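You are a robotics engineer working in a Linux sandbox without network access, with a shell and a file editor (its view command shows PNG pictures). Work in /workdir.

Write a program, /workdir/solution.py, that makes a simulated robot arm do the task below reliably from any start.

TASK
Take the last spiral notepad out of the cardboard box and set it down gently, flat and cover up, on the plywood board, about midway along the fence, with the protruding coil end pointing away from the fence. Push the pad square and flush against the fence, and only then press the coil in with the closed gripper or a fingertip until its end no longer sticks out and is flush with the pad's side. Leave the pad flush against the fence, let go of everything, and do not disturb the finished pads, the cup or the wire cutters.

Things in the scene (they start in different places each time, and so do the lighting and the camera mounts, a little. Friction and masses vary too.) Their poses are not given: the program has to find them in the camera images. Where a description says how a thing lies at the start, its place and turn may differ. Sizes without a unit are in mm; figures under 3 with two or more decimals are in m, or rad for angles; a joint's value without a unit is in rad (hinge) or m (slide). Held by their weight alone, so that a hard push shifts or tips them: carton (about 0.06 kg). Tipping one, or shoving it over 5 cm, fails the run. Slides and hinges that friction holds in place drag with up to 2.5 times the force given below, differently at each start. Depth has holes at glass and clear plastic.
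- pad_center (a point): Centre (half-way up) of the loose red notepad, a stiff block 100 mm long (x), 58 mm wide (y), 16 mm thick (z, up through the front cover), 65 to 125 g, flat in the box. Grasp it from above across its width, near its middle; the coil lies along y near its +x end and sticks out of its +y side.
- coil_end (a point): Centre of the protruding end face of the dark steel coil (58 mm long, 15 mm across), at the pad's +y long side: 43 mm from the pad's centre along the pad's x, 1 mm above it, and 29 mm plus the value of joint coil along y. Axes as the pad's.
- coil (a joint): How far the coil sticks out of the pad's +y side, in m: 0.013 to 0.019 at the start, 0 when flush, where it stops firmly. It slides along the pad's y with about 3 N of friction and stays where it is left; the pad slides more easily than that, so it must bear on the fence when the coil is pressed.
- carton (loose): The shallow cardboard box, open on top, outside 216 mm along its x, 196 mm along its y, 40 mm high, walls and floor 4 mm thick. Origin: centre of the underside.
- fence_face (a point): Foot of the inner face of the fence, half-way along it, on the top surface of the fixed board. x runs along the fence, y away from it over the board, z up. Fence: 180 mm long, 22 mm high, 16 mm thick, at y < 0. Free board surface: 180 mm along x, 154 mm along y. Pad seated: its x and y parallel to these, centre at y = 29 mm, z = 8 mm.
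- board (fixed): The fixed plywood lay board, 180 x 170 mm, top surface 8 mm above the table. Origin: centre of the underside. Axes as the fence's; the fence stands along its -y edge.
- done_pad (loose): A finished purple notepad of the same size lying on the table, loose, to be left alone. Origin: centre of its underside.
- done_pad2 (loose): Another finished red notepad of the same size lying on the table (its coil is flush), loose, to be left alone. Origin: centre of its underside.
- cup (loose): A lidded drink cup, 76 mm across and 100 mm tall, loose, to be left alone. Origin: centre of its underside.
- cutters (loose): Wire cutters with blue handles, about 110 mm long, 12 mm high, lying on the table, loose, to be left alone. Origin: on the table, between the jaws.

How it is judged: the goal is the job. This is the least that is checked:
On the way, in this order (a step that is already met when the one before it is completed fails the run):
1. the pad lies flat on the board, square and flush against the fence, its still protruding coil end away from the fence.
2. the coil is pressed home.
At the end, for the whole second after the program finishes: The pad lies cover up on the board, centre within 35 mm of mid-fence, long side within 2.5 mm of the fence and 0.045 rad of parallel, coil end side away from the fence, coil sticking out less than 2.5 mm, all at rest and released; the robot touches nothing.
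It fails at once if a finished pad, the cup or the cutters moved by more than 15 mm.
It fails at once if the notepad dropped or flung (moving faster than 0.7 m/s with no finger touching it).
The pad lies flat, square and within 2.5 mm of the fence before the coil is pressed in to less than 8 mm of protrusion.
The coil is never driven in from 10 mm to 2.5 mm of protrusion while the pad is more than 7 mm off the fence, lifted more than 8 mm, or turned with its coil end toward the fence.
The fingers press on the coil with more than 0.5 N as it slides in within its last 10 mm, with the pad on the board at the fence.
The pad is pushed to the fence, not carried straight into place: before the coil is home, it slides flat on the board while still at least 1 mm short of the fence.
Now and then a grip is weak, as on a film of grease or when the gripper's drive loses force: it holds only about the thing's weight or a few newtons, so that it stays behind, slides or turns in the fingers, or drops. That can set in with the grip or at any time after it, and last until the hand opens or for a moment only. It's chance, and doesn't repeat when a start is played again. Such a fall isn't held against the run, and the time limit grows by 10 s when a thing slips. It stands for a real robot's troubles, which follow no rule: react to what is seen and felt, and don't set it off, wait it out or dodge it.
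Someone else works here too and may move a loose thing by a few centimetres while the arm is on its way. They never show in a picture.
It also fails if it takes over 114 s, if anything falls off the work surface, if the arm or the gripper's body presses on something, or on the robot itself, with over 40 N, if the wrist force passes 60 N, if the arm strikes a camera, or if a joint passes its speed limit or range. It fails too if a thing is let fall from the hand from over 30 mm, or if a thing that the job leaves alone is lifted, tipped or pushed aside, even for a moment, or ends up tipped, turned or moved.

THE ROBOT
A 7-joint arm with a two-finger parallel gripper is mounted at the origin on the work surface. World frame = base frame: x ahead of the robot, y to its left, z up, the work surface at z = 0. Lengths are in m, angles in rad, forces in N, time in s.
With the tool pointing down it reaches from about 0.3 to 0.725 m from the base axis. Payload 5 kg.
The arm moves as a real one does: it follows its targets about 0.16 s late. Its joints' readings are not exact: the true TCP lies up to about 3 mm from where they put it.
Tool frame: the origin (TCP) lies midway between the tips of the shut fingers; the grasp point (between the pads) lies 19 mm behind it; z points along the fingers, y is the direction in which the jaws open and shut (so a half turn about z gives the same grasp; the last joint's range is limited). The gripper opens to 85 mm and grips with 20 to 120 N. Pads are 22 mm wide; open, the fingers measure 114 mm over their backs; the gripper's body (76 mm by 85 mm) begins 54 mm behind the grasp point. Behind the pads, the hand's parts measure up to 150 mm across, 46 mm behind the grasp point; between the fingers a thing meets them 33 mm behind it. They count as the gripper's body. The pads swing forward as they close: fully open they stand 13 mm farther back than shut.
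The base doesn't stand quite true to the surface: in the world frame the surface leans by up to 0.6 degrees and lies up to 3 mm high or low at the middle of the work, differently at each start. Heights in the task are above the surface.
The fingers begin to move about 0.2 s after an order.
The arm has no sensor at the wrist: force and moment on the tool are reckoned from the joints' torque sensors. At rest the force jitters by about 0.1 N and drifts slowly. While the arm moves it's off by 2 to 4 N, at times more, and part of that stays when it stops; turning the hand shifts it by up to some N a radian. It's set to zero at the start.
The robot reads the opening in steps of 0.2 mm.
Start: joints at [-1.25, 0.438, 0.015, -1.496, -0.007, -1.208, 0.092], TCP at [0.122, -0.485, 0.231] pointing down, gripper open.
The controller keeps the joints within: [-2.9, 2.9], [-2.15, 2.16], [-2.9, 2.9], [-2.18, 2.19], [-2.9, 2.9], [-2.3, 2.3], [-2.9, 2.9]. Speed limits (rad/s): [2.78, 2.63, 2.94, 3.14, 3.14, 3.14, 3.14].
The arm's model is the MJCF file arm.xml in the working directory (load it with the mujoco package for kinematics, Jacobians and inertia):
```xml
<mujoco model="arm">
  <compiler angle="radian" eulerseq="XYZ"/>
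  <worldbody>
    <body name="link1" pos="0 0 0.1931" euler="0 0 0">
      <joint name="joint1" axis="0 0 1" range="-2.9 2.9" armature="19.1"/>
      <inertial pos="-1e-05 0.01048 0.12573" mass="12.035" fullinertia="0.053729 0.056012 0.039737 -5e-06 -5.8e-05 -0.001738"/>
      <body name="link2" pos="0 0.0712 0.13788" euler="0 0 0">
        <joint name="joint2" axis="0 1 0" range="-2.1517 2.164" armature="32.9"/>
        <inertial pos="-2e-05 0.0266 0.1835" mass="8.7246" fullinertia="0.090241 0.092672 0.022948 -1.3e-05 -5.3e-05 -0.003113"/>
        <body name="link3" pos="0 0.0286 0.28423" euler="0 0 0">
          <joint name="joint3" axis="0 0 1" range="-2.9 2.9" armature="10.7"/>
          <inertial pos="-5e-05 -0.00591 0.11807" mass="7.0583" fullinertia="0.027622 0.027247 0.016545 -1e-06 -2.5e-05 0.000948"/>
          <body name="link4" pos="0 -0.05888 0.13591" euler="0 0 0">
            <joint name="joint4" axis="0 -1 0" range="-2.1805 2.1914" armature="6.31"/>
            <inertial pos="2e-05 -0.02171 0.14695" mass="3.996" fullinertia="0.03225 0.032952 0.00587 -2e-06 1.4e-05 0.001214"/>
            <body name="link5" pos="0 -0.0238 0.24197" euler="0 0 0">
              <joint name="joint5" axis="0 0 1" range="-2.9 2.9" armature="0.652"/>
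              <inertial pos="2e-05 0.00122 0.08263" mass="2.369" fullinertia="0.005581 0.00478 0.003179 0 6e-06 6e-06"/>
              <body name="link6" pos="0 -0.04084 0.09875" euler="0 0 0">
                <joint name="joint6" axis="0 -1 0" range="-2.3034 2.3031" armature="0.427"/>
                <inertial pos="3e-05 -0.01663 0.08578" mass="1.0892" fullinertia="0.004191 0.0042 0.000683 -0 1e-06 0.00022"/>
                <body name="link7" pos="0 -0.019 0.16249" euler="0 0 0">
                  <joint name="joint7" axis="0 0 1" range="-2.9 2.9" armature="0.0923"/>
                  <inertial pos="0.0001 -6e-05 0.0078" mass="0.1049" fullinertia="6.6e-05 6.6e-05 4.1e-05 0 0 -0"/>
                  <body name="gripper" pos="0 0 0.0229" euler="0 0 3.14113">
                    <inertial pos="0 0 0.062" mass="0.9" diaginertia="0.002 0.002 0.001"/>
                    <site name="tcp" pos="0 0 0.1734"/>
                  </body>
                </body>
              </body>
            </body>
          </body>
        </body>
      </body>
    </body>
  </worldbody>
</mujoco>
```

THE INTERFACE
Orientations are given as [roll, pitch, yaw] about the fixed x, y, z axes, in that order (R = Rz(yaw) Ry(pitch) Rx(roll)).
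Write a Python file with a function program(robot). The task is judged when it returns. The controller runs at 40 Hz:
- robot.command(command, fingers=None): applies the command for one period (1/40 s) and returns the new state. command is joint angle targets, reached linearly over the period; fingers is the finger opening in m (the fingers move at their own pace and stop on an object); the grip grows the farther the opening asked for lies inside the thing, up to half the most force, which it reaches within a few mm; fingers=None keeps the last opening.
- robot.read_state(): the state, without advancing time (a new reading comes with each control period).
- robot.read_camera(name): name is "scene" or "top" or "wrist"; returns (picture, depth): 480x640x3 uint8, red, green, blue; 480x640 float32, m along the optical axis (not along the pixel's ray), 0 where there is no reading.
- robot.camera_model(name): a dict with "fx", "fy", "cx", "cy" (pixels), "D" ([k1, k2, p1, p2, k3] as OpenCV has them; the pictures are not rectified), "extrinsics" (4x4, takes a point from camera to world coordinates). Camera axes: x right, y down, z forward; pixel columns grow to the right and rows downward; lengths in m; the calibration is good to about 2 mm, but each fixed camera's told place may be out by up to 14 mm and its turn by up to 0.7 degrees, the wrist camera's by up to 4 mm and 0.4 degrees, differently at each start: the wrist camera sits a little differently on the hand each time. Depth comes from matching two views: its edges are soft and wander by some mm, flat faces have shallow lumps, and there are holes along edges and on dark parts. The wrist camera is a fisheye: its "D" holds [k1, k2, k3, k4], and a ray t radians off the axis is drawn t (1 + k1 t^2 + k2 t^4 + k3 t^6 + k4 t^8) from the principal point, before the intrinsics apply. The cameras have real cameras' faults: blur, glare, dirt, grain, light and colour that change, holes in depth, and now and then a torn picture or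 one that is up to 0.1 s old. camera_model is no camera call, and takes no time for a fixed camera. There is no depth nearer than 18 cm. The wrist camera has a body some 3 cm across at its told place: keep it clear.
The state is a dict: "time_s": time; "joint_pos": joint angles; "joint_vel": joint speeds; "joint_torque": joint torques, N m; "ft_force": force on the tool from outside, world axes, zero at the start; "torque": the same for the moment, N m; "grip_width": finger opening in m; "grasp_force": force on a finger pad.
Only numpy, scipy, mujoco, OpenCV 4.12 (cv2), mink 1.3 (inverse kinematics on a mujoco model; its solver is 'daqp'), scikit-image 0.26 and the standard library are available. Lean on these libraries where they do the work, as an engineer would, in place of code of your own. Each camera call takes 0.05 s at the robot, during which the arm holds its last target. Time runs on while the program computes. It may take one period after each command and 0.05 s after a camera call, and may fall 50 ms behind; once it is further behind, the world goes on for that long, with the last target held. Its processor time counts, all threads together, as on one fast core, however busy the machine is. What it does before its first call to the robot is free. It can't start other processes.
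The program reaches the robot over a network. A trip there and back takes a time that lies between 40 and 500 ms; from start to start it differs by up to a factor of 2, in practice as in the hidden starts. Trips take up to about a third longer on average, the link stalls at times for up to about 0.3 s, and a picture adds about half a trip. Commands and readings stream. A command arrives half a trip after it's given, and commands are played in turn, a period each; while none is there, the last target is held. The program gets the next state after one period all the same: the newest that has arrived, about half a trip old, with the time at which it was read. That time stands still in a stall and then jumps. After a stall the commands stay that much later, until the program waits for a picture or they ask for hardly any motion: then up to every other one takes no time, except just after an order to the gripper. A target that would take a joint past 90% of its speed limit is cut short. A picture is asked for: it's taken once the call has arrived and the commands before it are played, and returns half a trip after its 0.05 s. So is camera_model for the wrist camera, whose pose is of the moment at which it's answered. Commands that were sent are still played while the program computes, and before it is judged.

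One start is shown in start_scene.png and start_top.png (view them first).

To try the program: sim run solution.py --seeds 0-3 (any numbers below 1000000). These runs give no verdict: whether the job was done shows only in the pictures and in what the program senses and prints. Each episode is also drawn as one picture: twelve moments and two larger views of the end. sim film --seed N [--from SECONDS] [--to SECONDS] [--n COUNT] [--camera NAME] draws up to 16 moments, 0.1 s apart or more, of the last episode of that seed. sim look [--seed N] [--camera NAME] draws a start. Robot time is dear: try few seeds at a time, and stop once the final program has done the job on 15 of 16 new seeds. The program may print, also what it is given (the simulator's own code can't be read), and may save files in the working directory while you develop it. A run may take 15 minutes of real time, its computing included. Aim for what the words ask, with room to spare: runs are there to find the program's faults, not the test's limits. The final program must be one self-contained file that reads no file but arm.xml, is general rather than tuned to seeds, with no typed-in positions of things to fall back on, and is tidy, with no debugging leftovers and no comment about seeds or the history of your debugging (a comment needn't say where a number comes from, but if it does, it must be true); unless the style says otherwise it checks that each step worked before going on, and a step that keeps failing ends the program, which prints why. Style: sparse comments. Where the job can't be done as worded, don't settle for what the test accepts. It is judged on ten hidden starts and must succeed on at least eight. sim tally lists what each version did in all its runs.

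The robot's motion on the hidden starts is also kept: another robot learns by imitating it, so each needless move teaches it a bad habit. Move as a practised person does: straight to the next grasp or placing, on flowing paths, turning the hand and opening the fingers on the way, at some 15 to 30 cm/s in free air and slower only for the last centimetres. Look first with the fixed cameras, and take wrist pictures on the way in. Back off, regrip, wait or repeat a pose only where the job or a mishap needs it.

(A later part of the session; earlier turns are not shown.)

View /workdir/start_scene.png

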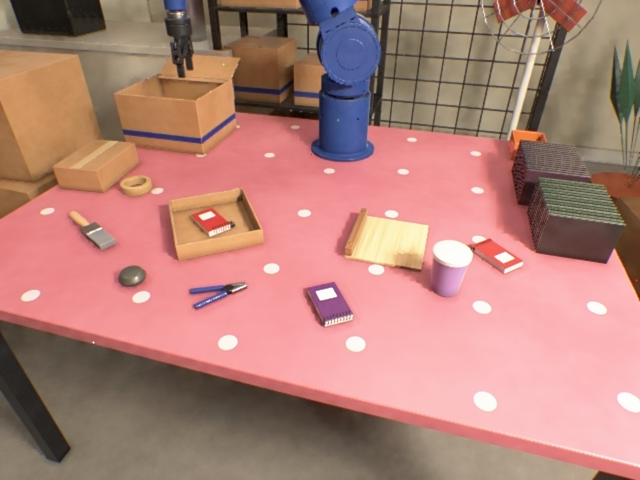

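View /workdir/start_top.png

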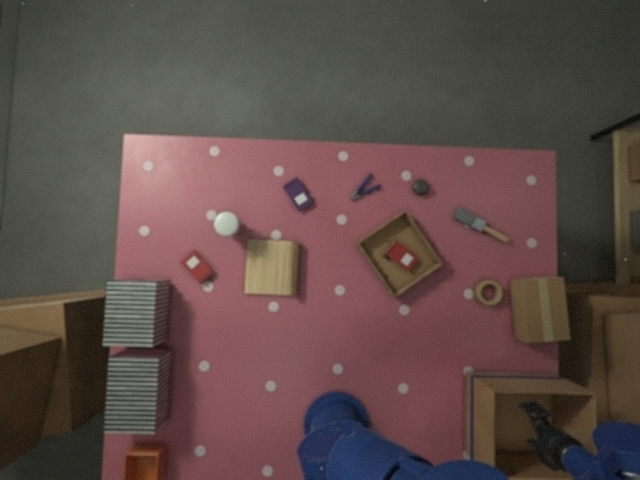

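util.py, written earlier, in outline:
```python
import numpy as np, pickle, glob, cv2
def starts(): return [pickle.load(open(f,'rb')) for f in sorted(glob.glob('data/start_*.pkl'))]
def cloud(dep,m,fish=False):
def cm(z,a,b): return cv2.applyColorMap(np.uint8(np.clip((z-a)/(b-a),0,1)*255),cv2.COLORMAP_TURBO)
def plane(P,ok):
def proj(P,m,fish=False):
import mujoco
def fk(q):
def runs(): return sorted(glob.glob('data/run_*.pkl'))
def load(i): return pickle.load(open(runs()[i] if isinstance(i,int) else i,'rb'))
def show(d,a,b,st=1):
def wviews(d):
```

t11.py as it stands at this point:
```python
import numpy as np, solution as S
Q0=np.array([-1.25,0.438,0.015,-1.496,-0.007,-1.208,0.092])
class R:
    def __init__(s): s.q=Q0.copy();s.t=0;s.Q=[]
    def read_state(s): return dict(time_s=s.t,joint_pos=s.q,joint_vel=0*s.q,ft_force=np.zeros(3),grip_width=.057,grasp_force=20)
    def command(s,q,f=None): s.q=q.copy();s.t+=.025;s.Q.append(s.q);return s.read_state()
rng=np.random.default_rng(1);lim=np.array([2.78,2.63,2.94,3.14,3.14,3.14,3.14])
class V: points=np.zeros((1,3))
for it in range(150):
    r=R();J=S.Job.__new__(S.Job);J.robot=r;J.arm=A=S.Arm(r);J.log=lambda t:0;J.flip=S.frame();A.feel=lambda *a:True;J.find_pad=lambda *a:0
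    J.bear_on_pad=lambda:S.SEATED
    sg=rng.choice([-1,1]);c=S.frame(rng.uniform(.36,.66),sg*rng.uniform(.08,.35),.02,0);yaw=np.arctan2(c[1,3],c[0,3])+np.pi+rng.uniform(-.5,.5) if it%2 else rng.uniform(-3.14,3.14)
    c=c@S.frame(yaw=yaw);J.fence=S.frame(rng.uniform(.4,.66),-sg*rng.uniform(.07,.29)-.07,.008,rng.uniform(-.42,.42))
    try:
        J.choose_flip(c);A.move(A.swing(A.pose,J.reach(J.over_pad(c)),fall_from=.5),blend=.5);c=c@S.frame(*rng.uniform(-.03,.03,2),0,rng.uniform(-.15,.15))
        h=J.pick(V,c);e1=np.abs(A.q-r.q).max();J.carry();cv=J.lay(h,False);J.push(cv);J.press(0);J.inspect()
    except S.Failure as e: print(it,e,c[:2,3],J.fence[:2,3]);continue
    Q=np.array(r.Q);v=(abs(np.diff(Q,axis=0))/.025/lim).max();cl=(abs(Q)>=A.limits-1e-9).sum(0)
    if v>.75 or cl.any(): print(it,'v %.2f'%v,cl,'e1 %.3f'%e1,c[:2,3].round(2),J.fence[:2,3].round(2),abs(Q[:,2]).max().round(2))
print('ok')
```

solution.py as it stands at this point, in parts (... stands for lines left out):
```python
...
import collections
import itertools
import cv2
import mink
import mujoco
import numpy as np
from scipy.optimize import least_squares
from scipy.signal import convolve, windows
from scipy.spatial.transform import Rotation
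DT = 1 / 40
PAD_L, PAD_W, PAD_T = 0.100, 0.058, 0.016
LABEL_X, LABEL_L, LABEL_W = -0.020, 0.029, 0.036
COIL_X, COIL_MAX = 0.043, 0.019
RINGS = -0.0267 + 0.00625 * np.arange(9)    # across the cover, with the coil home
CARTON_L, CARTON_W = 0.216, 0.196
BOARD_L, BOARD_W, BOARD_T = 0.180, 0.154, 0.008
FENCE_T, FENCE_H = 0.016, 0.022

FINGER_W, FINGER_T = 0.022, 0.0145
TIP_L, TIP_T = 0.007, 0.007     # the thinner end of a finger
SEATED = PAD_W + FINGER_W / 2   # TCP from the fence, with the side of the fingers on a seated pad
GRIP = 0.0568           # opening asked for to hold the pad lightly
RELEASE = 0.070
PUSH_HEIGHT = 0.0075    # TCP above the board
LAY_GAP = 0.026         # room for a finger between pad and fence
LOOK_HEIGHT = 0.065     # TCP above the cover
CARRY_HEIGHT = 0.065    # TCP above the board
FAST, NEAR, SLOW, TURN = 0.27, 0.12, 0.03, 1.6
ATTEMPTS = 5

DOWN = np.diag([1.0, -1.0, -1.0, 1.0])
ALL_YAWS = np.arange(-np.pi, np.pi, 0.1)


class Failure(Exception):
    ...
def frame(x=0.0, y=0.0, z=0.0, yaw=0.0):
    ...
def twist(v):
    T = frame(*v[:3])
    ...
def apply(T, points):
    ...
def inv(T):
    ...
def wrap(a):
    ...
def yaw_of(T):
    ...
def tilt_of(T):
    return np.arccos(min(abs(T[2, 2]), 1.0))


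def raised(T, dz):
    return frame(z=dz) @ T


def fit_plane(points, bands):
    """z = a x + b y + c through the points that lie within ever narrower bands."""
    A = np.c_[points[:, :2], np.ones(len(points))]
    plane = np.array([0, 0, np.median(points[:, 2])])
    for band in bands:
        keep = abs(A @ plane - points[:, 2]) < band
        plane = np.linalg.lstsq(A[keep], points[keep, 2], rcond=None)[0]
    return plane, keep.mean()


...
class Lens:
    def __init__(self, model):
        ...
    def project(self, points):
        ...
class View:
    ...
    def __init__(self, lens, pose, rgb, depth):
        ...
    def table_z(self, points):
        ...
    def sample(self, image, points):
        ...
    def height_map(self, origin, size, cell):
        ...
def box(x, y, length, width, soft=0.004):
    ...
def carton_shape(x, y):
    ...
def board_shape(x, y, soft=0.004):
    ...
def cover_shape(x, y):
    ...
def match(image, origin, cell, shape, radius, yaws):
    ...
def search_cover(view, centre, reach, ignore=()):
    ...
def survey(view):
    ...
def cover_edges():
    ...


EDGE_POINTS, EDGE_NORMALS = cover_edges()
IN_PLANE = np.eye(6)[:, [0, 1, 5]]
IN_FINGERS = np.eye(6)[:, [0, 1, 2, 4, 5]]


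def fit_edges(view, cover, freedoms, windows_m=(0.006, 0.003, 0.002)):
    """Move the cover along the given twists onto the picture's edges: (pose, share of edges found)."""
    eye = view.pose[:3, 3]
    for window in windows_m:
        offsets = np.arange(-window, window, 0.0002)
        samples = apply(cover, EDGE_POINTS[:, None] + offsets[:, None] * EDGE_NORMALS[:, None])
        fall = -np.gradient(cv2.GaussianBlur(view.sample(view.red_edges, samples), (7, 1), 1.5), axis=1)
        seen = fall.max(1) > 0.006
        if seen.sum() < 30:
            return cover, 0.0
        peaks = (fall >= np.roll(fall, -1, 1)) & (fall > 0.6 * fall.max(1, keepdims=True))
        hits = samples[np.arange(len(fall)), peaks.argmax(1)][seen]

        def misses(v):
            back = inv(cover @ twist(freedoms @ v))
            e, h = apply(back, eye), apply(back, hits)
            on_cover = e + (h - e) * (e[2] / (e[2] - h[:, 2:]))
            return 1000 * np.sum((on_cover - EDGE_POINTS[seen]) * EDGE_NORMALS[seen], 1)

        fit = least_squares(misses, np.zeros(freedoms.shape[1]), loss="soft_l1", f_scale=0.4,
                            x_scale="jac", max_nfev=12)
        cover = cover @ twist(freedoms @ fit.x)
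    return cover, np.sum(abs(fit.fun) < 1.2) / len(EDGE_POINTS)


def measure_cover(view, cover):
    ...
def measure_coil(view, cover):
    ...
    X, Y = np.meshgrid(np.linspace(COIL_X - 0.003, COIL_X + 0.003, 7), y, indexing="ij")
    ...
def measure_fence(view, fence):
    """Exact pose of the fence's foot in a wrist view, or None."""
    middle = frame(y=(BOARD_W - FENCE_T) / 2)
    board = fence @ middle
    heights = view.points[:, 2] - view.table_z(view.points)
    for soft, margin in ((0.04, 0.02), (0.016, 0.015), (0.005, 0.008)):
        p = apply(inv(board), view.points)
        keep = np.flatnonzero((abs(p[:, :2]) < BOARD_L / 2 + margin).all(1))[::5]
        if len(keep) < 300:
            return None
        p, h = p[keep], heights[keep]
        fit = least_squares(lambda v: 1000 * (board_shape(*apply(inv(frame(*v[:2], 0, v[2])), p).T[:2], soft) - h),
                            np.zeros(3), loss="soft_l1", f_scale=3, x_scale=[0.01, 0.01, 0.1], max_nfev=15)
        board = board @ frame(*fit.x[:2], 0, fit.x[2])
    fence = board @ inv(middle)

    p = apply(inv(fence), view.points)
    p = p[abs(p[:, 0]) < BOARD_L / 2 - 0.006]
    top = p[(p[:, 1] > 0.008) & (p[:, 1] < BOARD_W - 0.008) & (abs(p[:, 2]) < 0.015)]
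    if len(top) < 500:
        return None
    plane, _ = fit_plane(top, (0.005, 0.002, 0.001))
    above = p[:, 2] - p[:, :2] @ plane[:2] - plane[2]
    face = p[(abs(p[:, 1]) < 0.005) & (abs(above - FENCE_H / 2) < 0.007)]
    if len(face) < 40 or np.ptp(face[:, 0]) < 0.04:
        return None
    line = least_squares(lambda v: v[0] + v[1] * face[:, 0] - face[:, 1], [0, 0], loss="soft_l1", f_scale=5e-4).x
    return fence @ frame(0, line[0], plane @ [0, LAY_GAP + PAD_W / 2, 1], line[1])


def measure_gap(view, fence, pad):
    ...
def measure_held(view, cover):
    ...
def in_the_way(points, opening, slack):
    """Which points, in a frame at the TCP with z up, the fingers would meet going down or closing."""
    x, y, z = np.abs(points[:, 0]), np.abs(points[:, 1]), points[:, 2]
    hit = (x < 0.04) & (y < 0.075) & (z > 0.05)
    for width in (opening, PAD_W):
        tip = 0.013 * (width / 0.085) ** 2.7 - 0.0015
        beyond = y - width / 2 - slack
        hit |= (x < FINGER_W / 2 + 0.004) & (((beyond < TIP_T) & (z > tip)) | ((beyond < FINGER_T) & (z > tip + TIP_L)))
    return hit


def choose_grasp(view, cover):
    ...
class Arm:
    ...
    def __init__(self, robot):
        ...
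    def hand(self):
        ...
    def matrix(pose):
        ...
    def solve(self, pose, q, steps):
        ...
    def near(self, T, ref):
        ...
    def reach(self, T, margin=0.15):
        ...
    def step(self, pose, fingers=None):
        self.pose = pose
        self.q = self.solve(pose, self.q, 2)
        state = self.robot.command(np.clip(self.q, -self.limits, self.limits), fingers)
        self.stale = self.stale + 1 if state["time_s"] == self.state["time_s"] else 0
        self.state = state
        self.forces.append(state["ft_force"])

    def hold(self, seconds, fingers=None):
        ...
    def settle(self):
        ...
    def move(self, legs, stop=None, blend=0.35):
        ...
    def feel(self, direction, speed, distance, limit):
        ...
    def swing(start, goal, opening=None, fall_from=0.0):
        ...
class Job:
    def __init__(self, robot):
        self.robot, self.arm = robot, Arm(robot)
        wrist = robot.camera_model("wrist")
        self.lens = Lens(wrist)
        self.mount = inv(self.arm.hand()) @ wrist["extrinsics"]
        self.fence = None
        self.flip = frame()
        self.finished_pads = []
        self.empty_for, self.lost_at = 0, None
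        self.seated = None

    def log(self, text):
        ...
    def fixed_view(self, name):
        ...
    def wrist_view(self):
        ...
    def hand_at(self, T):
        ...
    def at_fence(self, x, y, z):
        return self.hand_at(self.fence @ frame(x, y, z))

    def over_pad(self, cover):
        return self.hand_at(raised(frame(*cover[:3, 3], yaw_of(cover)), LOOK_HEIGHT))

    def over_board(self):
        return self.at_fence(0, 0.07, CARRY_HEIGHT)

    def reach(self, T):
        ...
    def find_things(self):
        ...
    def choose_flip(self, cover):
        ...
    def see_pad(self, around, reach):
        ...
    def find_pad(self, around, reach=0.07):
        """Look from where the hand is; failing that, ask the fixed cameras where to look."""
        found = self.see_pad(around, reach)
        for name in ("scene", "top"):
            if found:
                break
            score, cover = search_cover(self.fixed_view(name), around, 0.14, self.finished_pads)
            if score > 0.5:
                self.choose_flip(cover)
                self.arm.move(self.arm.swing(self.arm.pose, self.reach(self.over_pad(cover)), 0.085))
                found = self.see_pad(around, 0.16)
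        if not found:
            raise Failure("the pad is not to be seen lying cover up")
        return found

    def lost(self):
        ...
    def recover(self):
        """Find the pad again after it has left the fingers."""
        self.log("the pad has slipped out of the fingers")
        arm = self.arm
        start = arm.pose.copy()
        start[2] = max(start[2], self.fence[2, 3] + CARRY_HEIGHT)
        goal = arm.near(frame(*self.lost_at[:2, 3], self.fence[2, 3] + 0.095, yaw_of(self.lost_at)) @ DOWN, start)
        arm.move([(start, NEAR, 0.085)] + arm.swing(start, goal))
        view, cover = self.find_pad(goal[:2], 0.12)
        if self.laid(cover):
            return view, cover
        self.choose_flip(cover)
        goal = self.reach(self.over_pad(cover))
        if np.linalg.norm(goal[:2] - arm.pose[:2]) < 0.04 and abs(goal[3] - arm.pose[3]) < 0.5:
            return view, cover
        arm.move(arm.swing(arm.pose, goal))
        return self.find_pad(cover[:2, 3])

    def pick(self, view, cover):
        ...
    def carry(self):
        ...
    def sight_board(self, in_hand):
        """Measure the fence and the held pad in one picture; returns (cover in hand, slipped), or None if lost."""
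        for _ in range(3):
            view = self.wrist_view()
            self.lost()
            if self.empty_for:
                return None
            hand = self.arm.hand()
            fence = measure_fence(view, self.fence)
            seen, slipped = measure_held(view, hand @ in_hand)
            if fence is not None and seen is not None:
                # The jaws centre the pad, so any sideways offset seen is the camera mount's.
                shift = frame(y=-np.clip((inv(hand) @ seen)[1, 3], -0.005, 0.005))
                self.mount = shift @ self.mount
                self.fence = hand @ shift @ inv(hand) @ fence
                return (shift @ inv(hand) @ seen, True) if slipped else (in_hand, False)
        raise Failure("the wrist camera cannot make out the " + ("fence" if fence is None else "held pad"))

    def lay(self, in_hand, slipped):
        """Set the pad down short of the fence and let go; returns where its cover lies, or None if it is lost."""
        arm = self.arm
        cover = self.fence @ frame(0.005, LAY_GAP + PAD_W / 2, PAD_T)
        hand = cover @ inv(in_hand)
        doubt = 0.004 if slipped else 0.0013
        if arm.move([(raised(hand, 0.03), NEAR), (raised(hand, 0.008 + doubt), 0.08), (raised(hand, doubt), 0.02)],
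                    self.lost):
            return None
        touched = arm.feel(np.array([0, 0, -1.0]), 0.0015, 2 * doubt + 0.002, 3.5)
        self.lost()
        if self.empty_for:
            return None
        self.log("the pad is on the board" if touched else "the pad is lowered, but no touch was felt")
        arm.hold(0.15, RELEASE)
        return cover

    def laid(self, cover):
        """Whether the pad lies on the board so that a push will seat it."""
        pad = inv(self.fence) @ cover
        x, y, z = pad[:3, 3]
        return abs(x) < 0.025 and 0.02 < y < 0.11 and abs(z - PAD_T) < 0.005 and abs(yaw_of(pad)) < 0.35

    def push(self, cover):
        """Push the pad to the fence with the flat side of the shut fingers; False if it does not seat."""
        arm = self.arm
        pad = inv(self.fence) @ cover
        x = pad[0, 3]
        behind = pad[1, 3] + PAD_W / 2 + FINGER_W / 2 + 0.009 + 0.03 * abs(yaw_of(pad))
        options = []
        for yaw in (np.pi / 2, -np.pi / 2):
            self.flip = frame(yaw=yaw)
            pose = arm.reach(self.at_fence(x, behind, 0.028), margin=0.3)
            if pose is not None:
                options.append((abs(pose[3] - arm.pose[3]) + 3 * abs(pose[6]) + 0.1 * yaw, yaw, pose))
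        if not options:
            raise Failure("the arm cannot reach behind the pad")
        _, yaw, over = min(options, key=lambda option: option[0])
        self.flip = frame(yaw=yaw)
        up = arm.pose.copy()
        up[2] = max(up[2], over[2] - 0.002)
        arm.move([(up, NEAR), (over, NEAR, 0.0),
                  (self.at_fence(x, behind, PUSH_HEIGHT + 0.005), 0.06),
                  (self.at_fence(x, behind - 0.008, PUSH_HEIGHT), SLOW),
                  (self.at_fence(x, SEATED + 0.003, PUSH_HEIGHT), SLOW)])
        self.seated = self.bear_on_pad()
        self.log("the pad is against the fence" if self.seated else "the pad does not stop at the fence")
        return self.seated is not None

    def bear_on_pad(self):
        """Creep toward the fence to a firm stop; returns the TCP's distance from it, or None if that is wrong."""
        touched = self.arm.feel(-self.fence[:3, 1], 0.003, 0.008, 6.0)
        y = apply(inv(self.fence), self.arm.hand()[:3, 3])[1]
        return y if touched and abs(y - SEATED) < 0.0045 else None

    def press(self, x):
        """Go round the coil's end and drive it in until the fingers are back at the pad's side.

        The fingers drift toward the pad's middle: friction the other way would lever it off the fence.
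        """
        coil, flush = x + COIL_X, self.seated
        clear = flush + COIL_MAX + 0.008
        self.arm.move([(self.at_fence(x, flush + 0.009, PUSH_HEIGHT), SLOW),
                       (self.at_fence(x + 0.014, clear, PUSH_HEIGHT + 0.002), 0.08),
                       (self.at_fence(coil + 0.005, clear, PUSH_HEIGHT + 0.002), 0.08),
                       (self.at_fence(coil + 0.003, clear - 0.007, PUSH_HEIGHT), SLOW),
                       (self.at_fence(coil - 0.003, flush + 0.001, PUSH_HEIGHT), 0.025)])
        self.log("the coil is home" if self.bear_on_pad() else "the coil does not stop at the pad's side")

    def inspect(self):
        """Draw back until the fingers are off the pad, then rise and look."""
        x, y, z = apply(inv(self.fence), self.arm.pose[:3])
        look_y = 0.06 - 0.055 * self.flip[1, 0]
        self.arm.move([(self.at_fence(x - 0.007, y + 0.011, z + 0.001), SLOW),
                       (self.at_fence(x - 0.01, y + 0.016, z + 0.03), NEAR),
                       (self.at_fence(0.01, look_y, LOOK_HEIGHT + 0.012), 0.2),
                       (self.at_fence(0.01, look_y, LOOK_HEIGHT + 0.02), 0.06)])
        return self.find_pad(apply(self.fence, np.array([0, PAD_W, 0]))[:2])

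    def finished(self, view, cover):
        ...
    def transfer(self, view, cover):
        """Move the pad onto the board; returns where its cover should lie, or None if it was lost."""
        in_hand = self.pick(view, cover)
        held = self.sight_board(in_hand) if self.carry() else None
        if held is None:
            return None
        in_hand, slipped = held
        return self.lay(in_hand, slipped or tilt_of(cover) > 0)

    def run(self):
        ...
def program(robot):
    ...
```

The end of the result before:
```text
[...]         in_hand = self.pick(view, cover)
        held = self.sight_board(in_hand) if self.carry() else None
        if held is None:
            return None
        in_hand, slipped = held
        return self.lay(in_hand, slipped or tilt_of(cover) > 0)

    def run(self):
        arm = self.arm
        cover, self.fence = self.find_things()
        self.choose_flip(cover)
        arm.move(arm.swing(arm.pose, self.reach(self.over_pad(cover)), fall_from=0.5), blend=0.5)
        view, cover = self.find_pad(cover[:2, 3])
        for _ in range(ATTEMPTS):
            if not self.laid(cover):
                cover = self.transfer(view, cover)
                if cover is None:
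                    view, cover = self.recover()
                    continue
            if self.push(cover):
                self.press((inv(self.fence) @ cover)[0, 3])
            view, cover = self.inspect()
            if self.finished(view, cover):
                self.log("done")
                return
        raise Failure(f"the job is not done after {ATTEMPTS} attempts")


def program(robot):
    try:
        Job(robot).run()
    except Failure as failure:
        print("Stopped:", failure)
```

```bash
cd /workdir; python - <<'E'
s=open('solution.py').read()
s=s.replace("0.27, 0.12, 0.03, 1.6","0.27, 0.15, 0.03, 1.6")
s=s.replace("        self.fence = None\n","        self.fence, self.fence_exact = None, False\n")
s=s.replace('''        arm.move([(start, NEAR, 0.085)] + arm.swing(start, goal))
        view, cover = self.find_pad(goal[:2], 0.12)
''','''        arm.move([(start, NEAR, RELEASE)] + arm.swing(start, goal, OPEN))
        view, cover = self.find_pad(goal[:2], 0.12)
        if not self.fence_exact and np.linalg.norm((inv(self.fence) @ cover)[:2, 3] - [0, 0.065]) < 0.07:
            fence = measure_fence(view, self.fence)
            if fence is not None:
                self.fence, self.fence_exact = fence, True
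''')
s=s.replace("self.over_pad(cover)), 0.085))","self.over_pad(cover)), OPEN))").replace("RELEASE = 0.070","OPEN, RELEASE = 0.085, 0.070").replace("(width / 0.085)","(width / OPEN)")
s=s.replace("        return abs(x) < 0.025 and 0.02 < y < 0.11 and abs(z - PAD_T) < 0.005 and abs(yaw_of(pad)) < 0.35","        return (self.fence_exact and abs(x) < 0.025 and 0.02 < y < 0.11 and abs(z - PAD_T) < 0.005\n                and abs(yaw_of(pad)) < 0.35)")
a=s.index("            if fence is not None and seen is not None:");b=s.index("    def lay(")
s=s[:a]+'''            if fence is None:
                continue
            self.fence, self.fence_exact = fence, True
            if seen is not None:
                # The jaws centre the pad, so any sideways offset seen is the camera mount's.
                shift = frame(y=-np.clip((inv(hand) @ seen)[1, 3], -0.005, 0.005))
                self.mount = shift @ self.mount
                self.fence = hand @ shift @ inv(hand) @ fence
                return (shift @ inv(hand) @ seen, True) if slipped else (in_hand, False)
        if not self.fence_exact:
            raise Failure("the wrist camera cannot make out the fence")
        return in_hand, True

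'''+s[b:]
s=s.replace('returns (cover in hand, slipped), or None if lost."""','returns (cover in hand, unsure), or None if lost."""')
s=s.replace("def lay(self, in_hand, slipped)","def lay(self, in_hand, unsure)").replace("0.004 if slipped else 0.0013","0.004 if unsure else 0.0013").replace("in_hand, slipped = held","in_hand, unsure = held").replace("in_hand, slipped or tilt_of","in_hand, unsure or tilt_of")
s=s.replace("fall.max(1) > 0.006","fall.max(1) > 0.004")
s=s.replace("windows_m=(0.006, 0.003, 0.002)","spans=(0.006, 0.003, 0.002)").replace("for window in windows_m","for span in spans").replace("np.arange(-window, window,","np.arange(-span, span,").replace("windows_m","spans")
open('solution.py','w').write(s)
E
cat > t12.py <<'E'
from util import *
import solution as S
rng=np.random.default_rng(0)
for f in runs()[5:]:
  d=load(f);W=list(wviews(d));L=S.Lens(W[0][2]);o=''
  m=d['models']['top'][0];c0,f0=S.survey(S.View(S.Lens(m),m['extrinsics'],*d['pics'][0][1:3]))
  dp=None
  for w in W[:4]:
    V=S.View(L,w[2]['extrinsics'],*w[:2])
    if w[4]['grasp_force']>1:
      ff=S.measure_fence(V,f0);df=ff[:2,3]-f0[:2,3]
      flip=S.frame(yaw=0 if abs(S.wrap(S.yaw_of(w[3])-S.yaw_of(ff)))<1.5 else np.pi)
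      c=w[3]@S.inv(flip@S.DOWN)@S.frame(-.002,0,.0165);c6,sh=S.fit_edges(V,c,S.IN_FINGERS);e=S.inv(c)@c6
      o+=' [held %.2f z%.1f t%.2f rel.move %.0f]'%(sh,e[2,3]*1e3,S.tilt_of(e),1e3*np.linalg.norm(dp-df));continue
    sc,c=S.search_cover(V,w[3][:2,3],.12);c=S.measure_cover(V,c)
    if dp is None: dp=c[:2,3]-c0[:2,3]
    o+=' (%.2f %.2f)'%(sc,S.fit_edges(V,c,S.IN_PLANE)[1]) if c is not None else ' None'
  print(o)
E
python t12.py
```

```text
 (0.97 0.93) [held 0.99 z-1.7 t0.02 rel.move 2] (0.79 0.76)
 (0.98 1.00) [held 0.83 z-1.7 t0.01 rel.move 6] (0.82 0.93)
 (0.98 1.00) [held 0.84 z-0.7 t0.00 rel.move 1] (0.83 0.85) (0.85 0.87)
 (0.98 1.00) [held 0.89 z-0.9 t0.01 rel.move 4] (0.83 0.80) (0.83 0.78)
 (0.98 1.00) [held 0.91 z-1.2 t0.01 rel.move 4] (0.74 0.66)
 (0.93 1.00) [held 1.00 z-2.4 t0.01 rel.move 4] (0.87 1.00)
 (0.97 0.99) [held 0.70 z-1.1 t0.05 rel.move 8] (0.68 0.67) (0.70 0.63)
 (0.96 0.99) [held 1.00 z-1.7 t0.00 rel.move 4] (0.74 0.65)
 (0.96 0.97) [held 0.94 z-1.9 t0.02 rel.move 3] (0.88 0.94) (0.88 0.89)
 (0.93 1.00) [held 0.94 z-2.5 t0.02 rel.move 5] (0.89 0.99)
 (0.97 0.99) [held 0.65 z-1.6 t0.09 rel.move 8] (0.88 0.98)
 (0.96 0.97) [held 0.94 z-2.0 t0.02 rel.move 3] (0.87 0.92)
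 (0.96 1.00) [held 0.82 z-1.6 t0.06 rel.move 3] (0.87 0.98)
 (0.95 1.00) [held 0.90 z-2.1 t0.01 rel.move 4] (0.86 1.00)
 (0.97 0.98) [held 0.85 z-2.1 t0.02 rel.move 10] (0.89 0.99)
 (0.93 0.99) (0.94 1.00) [held 0.91 z-2.0 t0.02 rel.move 5] (0.87 1.00)
 (0.97 0.99) [held 0.76 z-0.8 t0.06 rel.move 3] (0.89 0.98)
 (0.96 0.99) [held 0.91 z-1.6 t0.01 rel.move 6] (0.88 0.97)
 (0.97 0.98) [held 0.98 z-1.7 t0.03 rel.move 1] (0.89 0.97)
 (0.94 0.99) (0.95 1.00) [held 0.93 z-2.4 t0.01 rel.move 12] (0.88 1.00)
 (0.98 1.00) [held 0.80 z-0.9 t0.02 rel.move 2] (0.87 1.00)
 (0.97 1.00) [held 0.96 z-1.3 t0.01 rel.move 3] (0.89 1.00)
 (0.96 0.97) [held 0.83 z-1.1 t0.04 rel.move 4] (0.89 1.00)
 (0.97 1.00) [held 0.94 z-2.0 t0.01 rel.move 4] (0.84 0.86)
 (0.94 0.94) (0.66 0.82)
 (0.96 1.00) (0.85 0.73) (0.77 1.00)
 (0.96 0.95) (0.83 0.98) (0.84 1.00) [held 1.00 z-1.5 t0.03 rel.move 7]
 (0.97 1.00) (0.81 1.00) [held 0.98 z-2.7 t0.02 rel.move 3] (0.84 0.96)
 (0.94 0.92) (0.65 0.83) [held 0.76 z-6.2 t0.06 rel.move 4] (0.86 0.99)
```

```bash
cd /workdir; cat > stress2.py <<'E'

_carry=Job.carry
def carry(self):
    if getattr(self,'dropped',0): return _carry(self)
    self.dropped=1; A=self.arm; st=A.step; g=self.over_board()[:2,3]; n=[0]; late=self.fence[1,3]>0
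    def step(pose,fingers=None):
        d=np.linalg.norm(pose[:2]-g)
        if (n[0] or d<(.002 if late else .03)) and n[0]<6:
            n[0]+=1; fingers=.061 if n[0]<6 else GRIP
        st(pose,fingers)
    A.step=step
    return _carry(self)
Job.carry=carry
E
cat solution.py stress2.py > dev.py; sim run dev.py --seeds 24-26
```

```text
seed 24: ran (33.22 s, 0.32 s of it while the program computed)
  peaks (forces smoothed over 0.04 s; joint_speed as a share of its limit): {'wrist_N': 33.08, 'joint_speed': 0.5}
  printed:
      9.0 s  the pad has slipped out of the fingers
     15.5 s  the pad is on the board
     20.0 s  the pad is against the fence
     22.5 s  the coil does not stop at the pad's side
     24.8 s  seen: +1.9 mm along the fence, gap -0.0 mm, skew +0.005 rad, coil out 2.3 mm
     26.6 s  the pad is against the fence
     29.6 s  the coil is home
     31.8 s  seen: +1.6 mm along the fence, gap -0.1 mm, skew +0.001 rad, coil out 0.3 mm
     31.8 s  done
seed 25: ran (22.98 s, 0.24 s of it while the program computed)
  peaks (forces smoothed over 0.04 s; joint_speed as a share of its limit): {'wrist_N': 28.35, 'joint_speed': 0.53}
  printed:
      9.5 s  the pad has slipped out of the fingers
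     16.0 s  the pad is against the fence
     19.5 s  the coil is home
     21.6 s  seen: -14.0 mm along the fence, gap 0.1 mm, skew -0.004 rad, coil out 0.3 mm
     21.6 s  done
seed 26: ran (31.01 s, 0.25 s of it while the program computed)
  peaks (forces smoothed over 0.04 s; joint_speed as a share of its limit): {'wrist_N': 30.12, 'joint_speed': 0.53}
  printed:
      9.8 s  the pad has slipped out of the fingers
     19.3 s  the pad is on the board
     24.0 s  the pad is against the fence
     27.6 s  the coil is home
     29.6 s  seen: -2.5 mm along the fence, gap 0.1 mm, skew -0.007 rad, coil out 0.5 mm
     29.6 s  done
seed 24 drawn, picture: /workdir/pics/film_50_24.png
seed 25 drawn, picture: /workdir/pics/film_50_25.png
seed 26 drawn, picture: /workdir/pics/film_50_26.png
3 run
```

```bash
cd /workdir; python - <<'E'
s=open('solution.py').read()
s=s.replace("def bear_on_pad(self):","def bear_on_pad(self, force):").replace("0.003, 0.008, 6.0)","0.003, 0.008, force)")
s=s.replace("self.seated = self.bear_on_pad()","self.seated = self.bear_on_pad(SEAT_FORCE)")
s=s.replace('''        self.log("the coil is home" if self.bear_on_pad() else''','''        home = self.bear_on_pad(HOME_FORCE)
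        self.log("the coil is home" if home else''')
s=s.replace("ATTEMPTS = 5","TOUCH_FORCE, SEAT_FORCE, HOME_FORCE = 3.5, 6.0, 11.0    # the last lies above the coil's friction\nATTEMPTS = 5").replace("2 * doubt + 0.002, 3.5)","2 * doubt + 0.002, TOUCH_FORCE)")
open('solution.py','w').write(s)
E
sim run solution.py --seeds 100-107 | grep -v -e drawn -e printed
```

```text
seed 100: ran (13.22 s, 0.39 s of it while the program computed)
  peaks (forces smoothed over 0.04 s; joint_speed as a share of its limit): {'wrist_N': 23.72, 'joint_speed': 0.24}
    Stopped: the wrist camera cannot make out the fence
seed 101: ran (21.53 s, 0.16 s of it while the program computed)
  peaks (forces smoothed over 0.04 s; joint_speed as a share of its limit): {'wrist_N': 29.87, 'joint_speed': 0.53}
      9.9 s  the pad is on the board
     14.6 s  the pad is against the fence
     18.2 s  the coil is home
     20.1 s  seen: +4.2 mm along the fence, gap 0.4 mm, skew +0.003 rad, coil out 0.3 mm
     20.1 s  done
seed 102: ran (30.8 s, 0.38 s of it while the program computed)
  peaks (forces smoothed over 0.04 s; joint_speed as a share of its limit): {'wrist_N': 35.78, 'joint_speed': 0.53}
      8.2 s  the pad has slipped out of the fingers
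     18.3 s  the pad is on the board
     22.5 s  the pad is against the fence
     26.9 s  the coil is home
     29.3 s  seen: -1.0 mm along the fence, gap -0.1 mm, skew -0.004 rad, coil out 0.5 mm
     29.3 s  done
seed 103: ran (23.7 s, 0.26 s of it while the program computed)
  peaks (forces smoothed over 0.04 s; joint_speed as a share of its limit): {'wrist_N': 30.25, 'joint_speed': 0.54}
     11.5 s  the pad is on the board
     16.2 s  the pad is against the fence
     19.9 s  the coil is home
     22.2 s  seen: +0.6 mm along the fence, gap 0.3 mm, skew +0.000 rad, coil out 0.3 mm
     22.2 s  done
seed 104: ran (23.27 s, 0.26 s of it while the program computed)
  peaks (forces smoothed over 0.04 s; joint_speed as a share of its limit): {'wrist_N': 28.27, 'joint_speed': 0.53}
     11.2 s  the pad is on the board
     16.0 s  the pad is against the fence
     19.6 s  the coil is home
     21.8 s  seen: +3.0 mm along the fence, gap -0.1 mm, skew -0.007 rad, coil out 0.5 mm
     21.8 s  done
seed 105: ran (26.52 s, 0.31 s of it while the program computed)
  peaks (forces smoothed over 0.04 s; joint_speed as a share of its limit): {'wrist_N': 24.49, 'joint_speed': 0.53}
     14.4 s  the pad is on the board
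     18.9 s  the pad is against the fence
     22.5 s  the coil is home
     25.0 s  seen: +0.8 mm along the fence, gap -0.1 mm, skew -0.004 rad, coil out 0.5 mm
     25.0 s  done
seed 106: stopped at 18.28 s: the force at the wrist passed 60 N (18.28 s, 0.34 s of it while the program computed)
  peaks (forces smoothed over 0.04 s; joint_speed as a share of its limit): {'wrist_N': 60.4, 'joint_speed': 0.55}
     11.6 s  the pad is on the board
     16.4 s  the pad is against the fence
seed 107: ran (24.61 s, 0.23 s of it while the program computed)
  peaks (forces smoothed over 0.04 s; joint_speed as a share of its limit): {'wrist_N': 31.71, 'joint_speed': 0.53}
     12.5 s  the pad is on the board
     17.2 s  the pad is against the fence
     20.9 s  the coil is home
     23.2 s  seen: +0.0 mm along the fence, gap -0.2 mm, skew -0.002 rad, coil out 0.5 mm
     23.2 s  done
8 run
```

```bash
cd /workdir; sim film --seed 106 --from 16.4 --to 18.3 --n 12 --camera wrist;  cat solution.py rec.py > dev.py; sim run dev.py --seeds 100; sim run dev.py --seeds 106
```

```text
picture: /workdir/pics/part_1_106.png
seed 100: ran (13.03 s, 0.22 s of it while the program computed)
  peaks (forces smoothed over 0.04 s; joint_speed as a share of its limit): {'wrist_N': 23.0, 'joint_speed': 0.24}
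  printed:
    Stopped: the wrist camera cannot make out the fence
    data/run_1799217756596428035.pkl
seed 100 drawn, picture: /workdir/pics/film_59_100.png
1 run
seed 106: stopped at 18.27 s: the force at the wrist passed 60 N (18.27 s, 0.24 s of it while the program computed)
  peaks (forces smoothed over 0.04 s; joint_speed as a share of its limit): {'wrist_N': 63.25, 'joint_speed': 0.54}
  printed:
     11.5 s  the pad is on the board
     16.4 s  the pad is against the fence
    data/run_1799217780101430621.pkl
seed 106 drawn, picture: /workdir/pics/film_60_106.png
1 run
```

```bash
cd /workdir; python -c "
from util import *
import solution as S
d=load(-1);c=[p[4] for p in d['pics']];showf(d,c[2]+80,c[2]+105,8);showf(d,len(d['log'])-150,None,4)
W=list(wviews(d));print(W[1][3][:3,3]);R=[W[1][0][...,::-1]]
d=load(-2);W=list(wviews(d));im,dep,m,T,st=W[1]
P=cloud(dep,m,True);x=cm(P[...,2],-.005,.04);x[dep==0]=0
cv2.imwrite('m.png',np.hstack([im[...,::-1],x]+R));print(T[:3,3])
"
```

View /workdir/m.png

View /workdir/pics/part_1_106.png

```text
393 11.82 [-2.9 55.3  1.2] [-3.1 55.7  0.9] [-2.4 -4.1  3.9] None 57.2 26.5
401 12.02 [-2.8 56.  20.2] [-2.7 56.1  0.7] [-3.9 -3.3 20.2] None 57.2 28.2
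409 12.16 [-1.5 64.1 26.4] [-3.1 55.7 -0. ] [-1.5 -3.3  1.1] 0.0 68.7 0.0
417 12.41 [ 0.2 74.1 26.8] [-6.2 53.1  1.8] [-2.7 -2.1  0.1] 0.0 70.0 0.0
495 14.37 [ 5.1 73.5  7.5] [ 3.8 90.   5.3] [1.8 0.5 1.3] None 0.0 0.2
499 14.47 [ 5.1 72.4  7.5] [ 4.9 87.   7.6] [1.1 1.2 0.8] None 0.0 0.2
503 14.57 [ 5.1 72.3  7.5] [ 5.  84.1  7.8] [2.4 0.5 1.2] None 0.0 0.3
507 14.68 [ 5.1 72.   7.5] [ 4.9 81.1  7.5] [2.9 1.1 2. ] None 0.0 0.3
511 14.74 [ 5.1 71.7  7.5] [ 4.8 79.   7.3] [2.8 0.7 1.2] None 0.0 0.3
515 14.88 [ 5.1 71.4  7.5] [ 4.7 75.2  7.3] [3.2 0.4 0.4] None 0.0 0.2
519 14.97 [ 5.1 71.1  7.5] [ 4.9 73.3  7.6] [2.1 1.2 0.4] None 0.0 0.2
523 15.07 [ 5.1 70.8  7.5] [ 5.1 72.7  7.7] [ 2.   0.2 -0.1] None 0.0 0.2
527 15.18 [ 5.1 70.5  7.5] [ 5.  72.6  7.5] [1.9 1.3 0.8] None 0.0 0.3
531 15.26 [ 5.1 70.2  7.5] [ 4.8 72.3  7.2] [2.6 0.4 0.7] None 0.0 0.3
535 15.38 [ 5.1 69.9  7.5] [ 4.7 71.8  7.2] [1.7 0.7 0.4] None 0.0 0.2
539 15.45 [ 5.1 69.6  7.5] [ 4.7 71.5  7.2] [ 1.   0.7 -0.2] None 0.0 0.2
543 15.57 [ 5.1 69.3  7.5] [ 4.8 71.1  7.3] [ 1.6  0.4 -0.8] None 0.0 0.2
547 15.68 [ 5.1 69.   7.5] [ 4.9 70.8  7.4] [ 2.   0.1 -0.6] None 0.0 0.2
551 15.78 [ 5.1 68.7  7.5] [ 4.8 70.5  7.4] [ 1.5  0.4 -0.7] None 0.0 0.2
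555 15.87 [ 5.1 68.4  7.5] [ 4.8 70.3  7.4] [ 1.6  0.5 -0.7] None 0.0 0.2
559 15.97 [ 5.1 68.1  7.5] [ 5.2 69.4  7.5] [ 1.4  0.2 -0.7] None 0.0 0.2
563 16.07 [ 5.1 67.8  7.5] [ 5.4 68.9  7.6] [ 1.   2.7 -0.8] None 0.0 1.0
567 16.18 [ 5.1 67.5  7.5] [ 5.5 68.8  7.7] [ 1.2  4.  -0.7] None 0.0 1.8
571 16.27 [ 5.1 67.2  7.5] [ 5.4 68.8  7.7] [ 2.9  3.8 -0.3] None 0.0 1.8
575 16.38 [ 5.1 66.9  7.5] [ 5.4 68.8  7.8] [ 2.3  6.8 -0.1] None 0.0 3.4
579 16.48 [ 5.1 67.   7.5] [ 5.4 68.8  7.8] [ 2.   7.7 -0.1] None 0.0 3.9
583 16.57 [ 5.1 68.1  7.5] [ 5.4 68.8  7.9] [2.2 8.9 0.4] None 0.0 4.5
587 16.66 [ 5.1 70.6  7.5] [ 5.4 68.7  7.9] [ 2.  10.2 -0. ] None 0.0 5.0
591 16.76 [ 5.1 73.6  7.5] [ 5.4 68.7  7.9] [ 1.5 11.3 -0.5] None 0.0 5.6
595 16.88 [ 5.6 76.9  7.6] [ 5.4 68.7  8.1] [ 1.5 11.9 -0.3] None 0.0 6.0
599 16.98 [ 8.3 81.8  8. ] [ 5.4 68.7  8.1] [ 1.2 11.7 -0.4] None 0.0 5.9
603 17.06 [12.9 87.8  8.6] [ 5.5 68.7  8.1] [-0.1 10.4 -0.5] None 0.0 5.2
607 17.17 [18.3 93.2  9.2] [ 7.5 70.1 10.6] [1.3 0.6 0.6] None 0.0 0.0
611 17.27 [25.1 95.6  9.5] [ 9.7 72.6 13.1] [ 1.5 -0.1  0.5] None 0.0 0.0
615 17.38 [33.  95.8  9.5] [ 9.9 76.1 11.9] [ 1.4 -0.1  0.4] None 0.0 0.0
619 17.47 [41.  95.8  9.5] [11.3 81.1 10.8] [2.  0.6 1. ] None 0.0 0.0
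623 17.57 [48.3 95.6  9.4] [15.8 87.8 11.2] [1.2 0.2 1.2] None 0.0 0.0
627 17.67 [50.2 92.7  8.8] [20.9 92.6 11.6] [ 2.  -0.4  1.8] None 0.0 0.0
631 17.75 [51.8 91.5  8.3] [25.1 96.5 11.7] [ 1.3 -0.6  0.9] None 0.0 0.0
635 17.88 [51.1 89.   7.7] [32.5 99.8 12.2] [ 1.6 -0.3  0.1] None 0.0 0.0
639 17.98 [50.4 86.5  7.5] [ 40.3 100.   14.1] [1.5 0.7 0.5] None 0.0 0.0
643 18.07 [49.6 84.1  7.5] [ 49.2 101.1  15.3] [2.  0.6 3. ] None 0.0 0.0
[0.6545 0.2684 0.0733]
[ 0.5278 -0.3007  0.0733]
```

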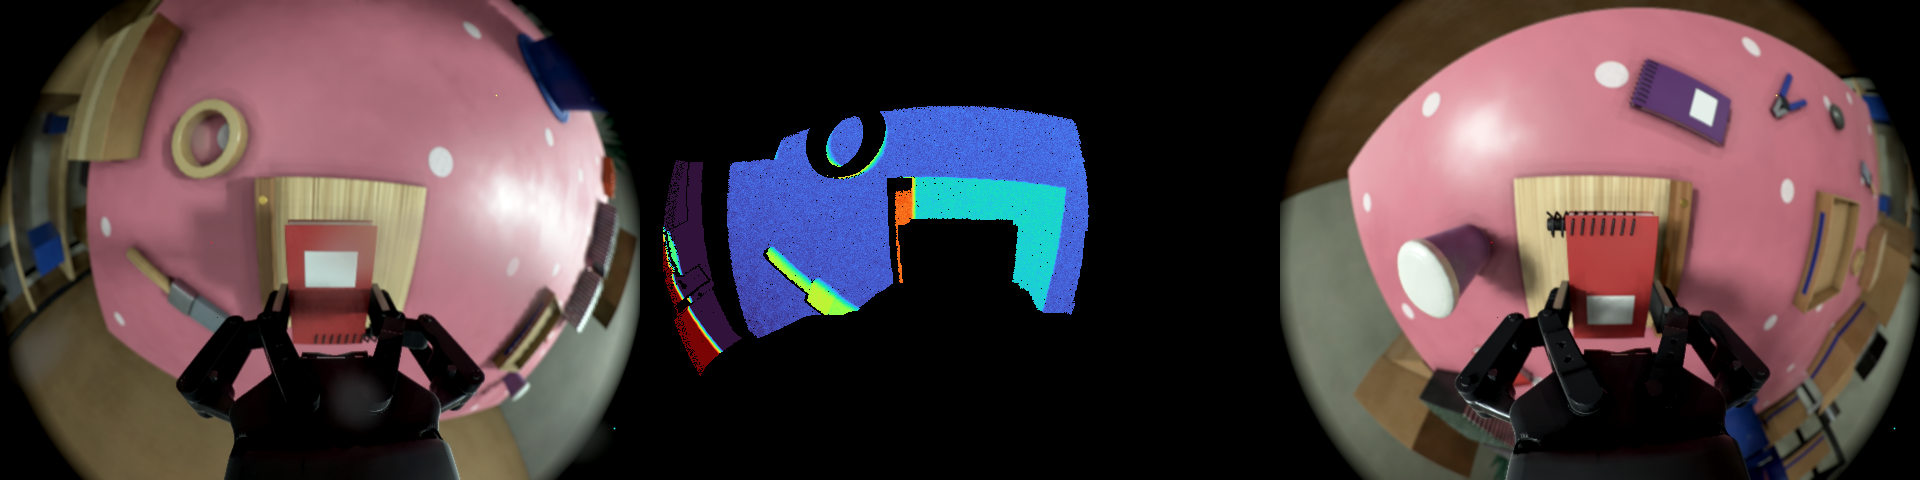

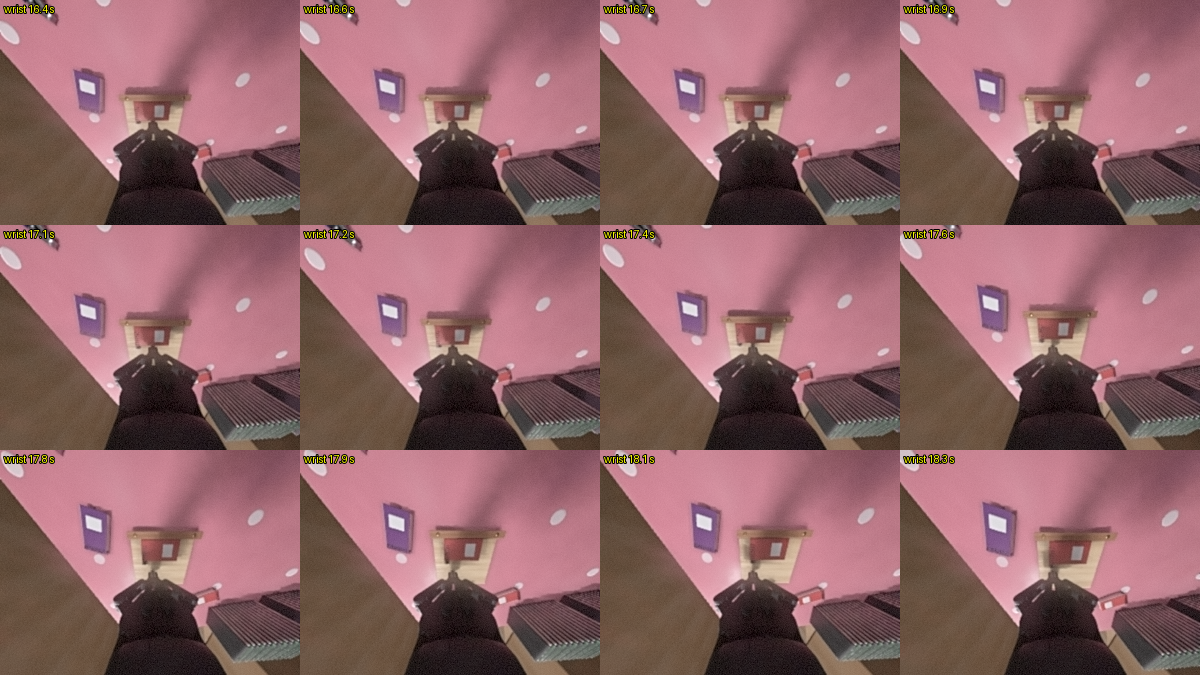

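```bash
cd /workdir; python - <<'E'
s=open('solution.py').read()
s=s.replace('''    if len(face) < 40 or np.ptp(face[:, 0]) < 0.04:
        return None
    line = least_squares(lambda v: v[0] + v[1] * face[:, 0] - face[:, 1], [0, 0], loss="soft_l1", f_scale=5e-4).x
''','''    if len(face) < 20:
        return None
    x, y = face[:, 0], face[:, 1]
    line = [np.median(y), 0]
    if np.ptp(x) > 0.06:
        line = least_squares(lambda v: v[0] + v[1] * x - y, line, loss="soft_l1", f_scale=5e-4).x
''')
s=s.replace("ATTEMPTS = 5","EASY_REACH, WRIST_TO_TCP = 0.69, 0.36\nATTEMPTS = 5")
s=s.replace('''def fit_plane(''','''def within_reach(T):
    T = T.copy()
    T[:2, 3] *= min(1, (EASY_REACH + 0.02) / np.hypot(*T[:2, 3]))
    return T


def fit_plane(''')
s=s.replace("return self.hand_at(raised(frame(*cover[:3, 3], yaw_of(cover)), LOOK_HEIGHT))","return within_reach(self.hand_at(raised(frame(*cover[:3, 3], yaw_of(cover)), LOOK_HEIGHT)))")
s=s.replace("return self.at_fence(0, 0.07, CARRY_HEIGHT)","return within_reach(self.hand_at(self.fence @ frame(0, 0.085, CARRY_HEIGHT)))")
s=s.replace('''        return self.hand_at(self.fence @ frame(x, y, z))
''','''        """The hand frame for pushing, at a point in the fence's frame."""
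        return self.fence @ frame(x, y, z) @ self.stance @ DOWN
''')
s=s.replace("        self.flip = frame()\n","        self.flip, self.stance = frame(), frame()\n")
a=s.index("    def push(self");b=s.index("        up = arm.pose.copy()\n        up[2] = max(up[2], over")
s=s[:a]+'''    def choose_stance(self, x, y, z):
        """Turn the side of the fingers to the fence; far from the base, also lean the wrist back along it.

        Returns the pose for that at (x, y, z).
        """
        far = apply(self.fence, np.array([x + COIL_X, 0.11, 0]))[:2]
        excess = max(np.linalg.norm(far) - EASY_REACH, 0)
        outward = self.fence[:2, 0] @ far / np.linalg.norm(far)
        lean = twist([0, 0, 0, 0, -np.clip(excess / (WRIST_TO_TCP * outward), -0.3, 0.3), 0])
        options = []
        for yaw in (np.pi / 2, -np.pi / 2):
            self.stance = lean @ frame(yaw=yaw)
            pose = self.arm.reach(self.at_fence(x, y, z), margin=0.3)
            if pose is not None:
                options.append((abs(pose[3] - self.arm.pose[3]) + 3 * abs(pose[6]) + 0.1 * yaw, self.stance, pose))
        if not options:
            raise Failure("the arm cannot reach behind the pad")
        _, self.stance, pose = min(options, key=lambda option: option[0])
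        return pose

    def push(self, cover):
        """Push the pad to the fence with the flat side of the shut fingers; False if it does not seat."""
        arm = self.arm
        pad = inv(self.fence) @ cover
        x = pad[0, 3]
        behind = pad[1, 3] + PAD_W / 2 + FINGER_W / 2 + 0.009 + 0.03 * abs(yaw_of(pad))
        over = self.choose_stance(x, behind, 0.028)
'''+s[b:]
s=s.replace("0.055 * self.flip[1, 0]","0.055 * self.stance[1, 0]")
s=s.replace('''        self.q = self.solve(pose, self.q, 2)
''','''        self.q = self.solve(pose, self.q, 2)
        if self.q[3] > -0.1:
            raise Failure("the path leads out of the arm's reach")
''')
s=s.replace("goal = arm.near(frame(*self.lost_at[:2, 3], self.fence[2, 3] + 0.095, yaw_of(self.lost_at)) @ DOWN, start)","above = frame(*self.lost_at[:2, 3], self.fence[2, 3] + 0.095, yaw_of(self.lost_at))\n        goal = arm.near(within_reach(above) @ DOWN, start)")
open('solution.py','w').write(s)
E
sed -i 's/J.bear_on_pad=lambda:/J.bear_on_pad=lambda f:/; s/rng.uniform(.4,.66),-sg\*rng.uniform(.07,.29)-.07/rng.uniform(.38,.67),-sg*rng.uniform(.07,.32)-.07/; s/range(150)/range(250)/' t11.py; sed -i 's/if v>.75 or cl.any():/if v>.75 or cl.any() or Q[:,3].max()>-.45:/; s/,abs(Q\[:,2\]).max().round(2))/,Q[:,3].max().round(2))/' t11.py; python t11.py
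cat > t13.py <<'E'
from util import *
import solution as S
for f in runs()[15:]:
  d=load(f);W=[w for w in wviews(d) if w[4]['grasp_force']>1]
  if not W: continue
  w=W[0];V=S.View(S.Lens(w[2]),w[2]['extrinsics'],*w[:2])
  m=d['models']['top'][0];c0,f0=S.survey(S.View(S.Lens(m),m['extrinsics'],*d['pics'][0][1:3]))
  a=S.measure_fence(V,f0);p=np.ptp;S.np.ptp=lambda x:0;b=S.measure_fence(V,f0);S.np.ptp=p
  e=S.inv(a)@b;print((e[:2,3]*1e3).round(1),round(S.yaw_of(e),4),'coarse',((S.inv(a)@f0)[:2,3]*1e3).round(0),a[:2,3])
E
python t13.py
```

```text
56 v 0.62 [0 0 0 0 0 0 0] e1 0.000 [ 0.37 -0.19] [0.66 0.25] -0.35
98 the path leads out of the arm's reach [0.68790433 0.34287992] [ 0.46854054 -0.29703579]
135 v 0.70 [ 0  0  0 49  0  0  0] e1 0.011 [ 0.34 -0.13] [0.48 0.09] -1.5
ok
[0. 0.] -0.0013 coarse [-3.  5.] [0.59   0.1428]
[0.  0.1] -0.0031 coarse [ 1. -6.] [ 0.6144 -0.2684]
[ 0. -0.] 0.0003 coarse [-11.  -5.] [ 0.4983 -0.2697]
[0.  0.1] -0.0035 coarse [ 1. -1.] [ 0.544  -0.3081]
[0.  0.1] -0.0039 coarse [22.  3.] [0.634 0.067]
[0. 0.] 0.0 coarse [ 3. -6.] [ 0.5098 -0.2681]
[0. 0.] -0.0018 coarse [ 2. 14.] [0.5927 0.06  ]
[0.  0.2] -0.0067 coarse [-0. 10.] [0.5202 0.1751]
[0.  0.1] -0.0034 coarse [ 5. 13.] [0.4285 0.1719]
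[-0.   0.2] 0.0061 coarse [-3. 11.] [ 0.5375 -0.322 ]
[0.  0.1] -0.0034 coarse [-8. -8.] [0.5696 0.0013]
[0. 0.] -0.0043 coarse [-14.  13.] [ 0.4512 -0.2384]
[0.  0.1] -0.0037 coarse [10.  5.] [0.4327 0.0677]
[0.  0.1] -0.0015 coarse [15. 11.] [0.505  0.0379]
[0.  0.2] -0.0076 coarse [-1. -6.] [ 0.586  -0.1833]
[0.  0.1] -0.0018 coarse [ 9. 12.] [ 0.5342 -0.3459]
[0.  0.1] -0.0034 coarse [-10.  -9.] [0.4979 0.1554]
[-0.  0.] -0.0 coarse [ -8. -17.] [ 0.5547 -0.3474]
[0.  0.2] -0.0056 coarse [10. -9.] [0.6302 0.2121]
```

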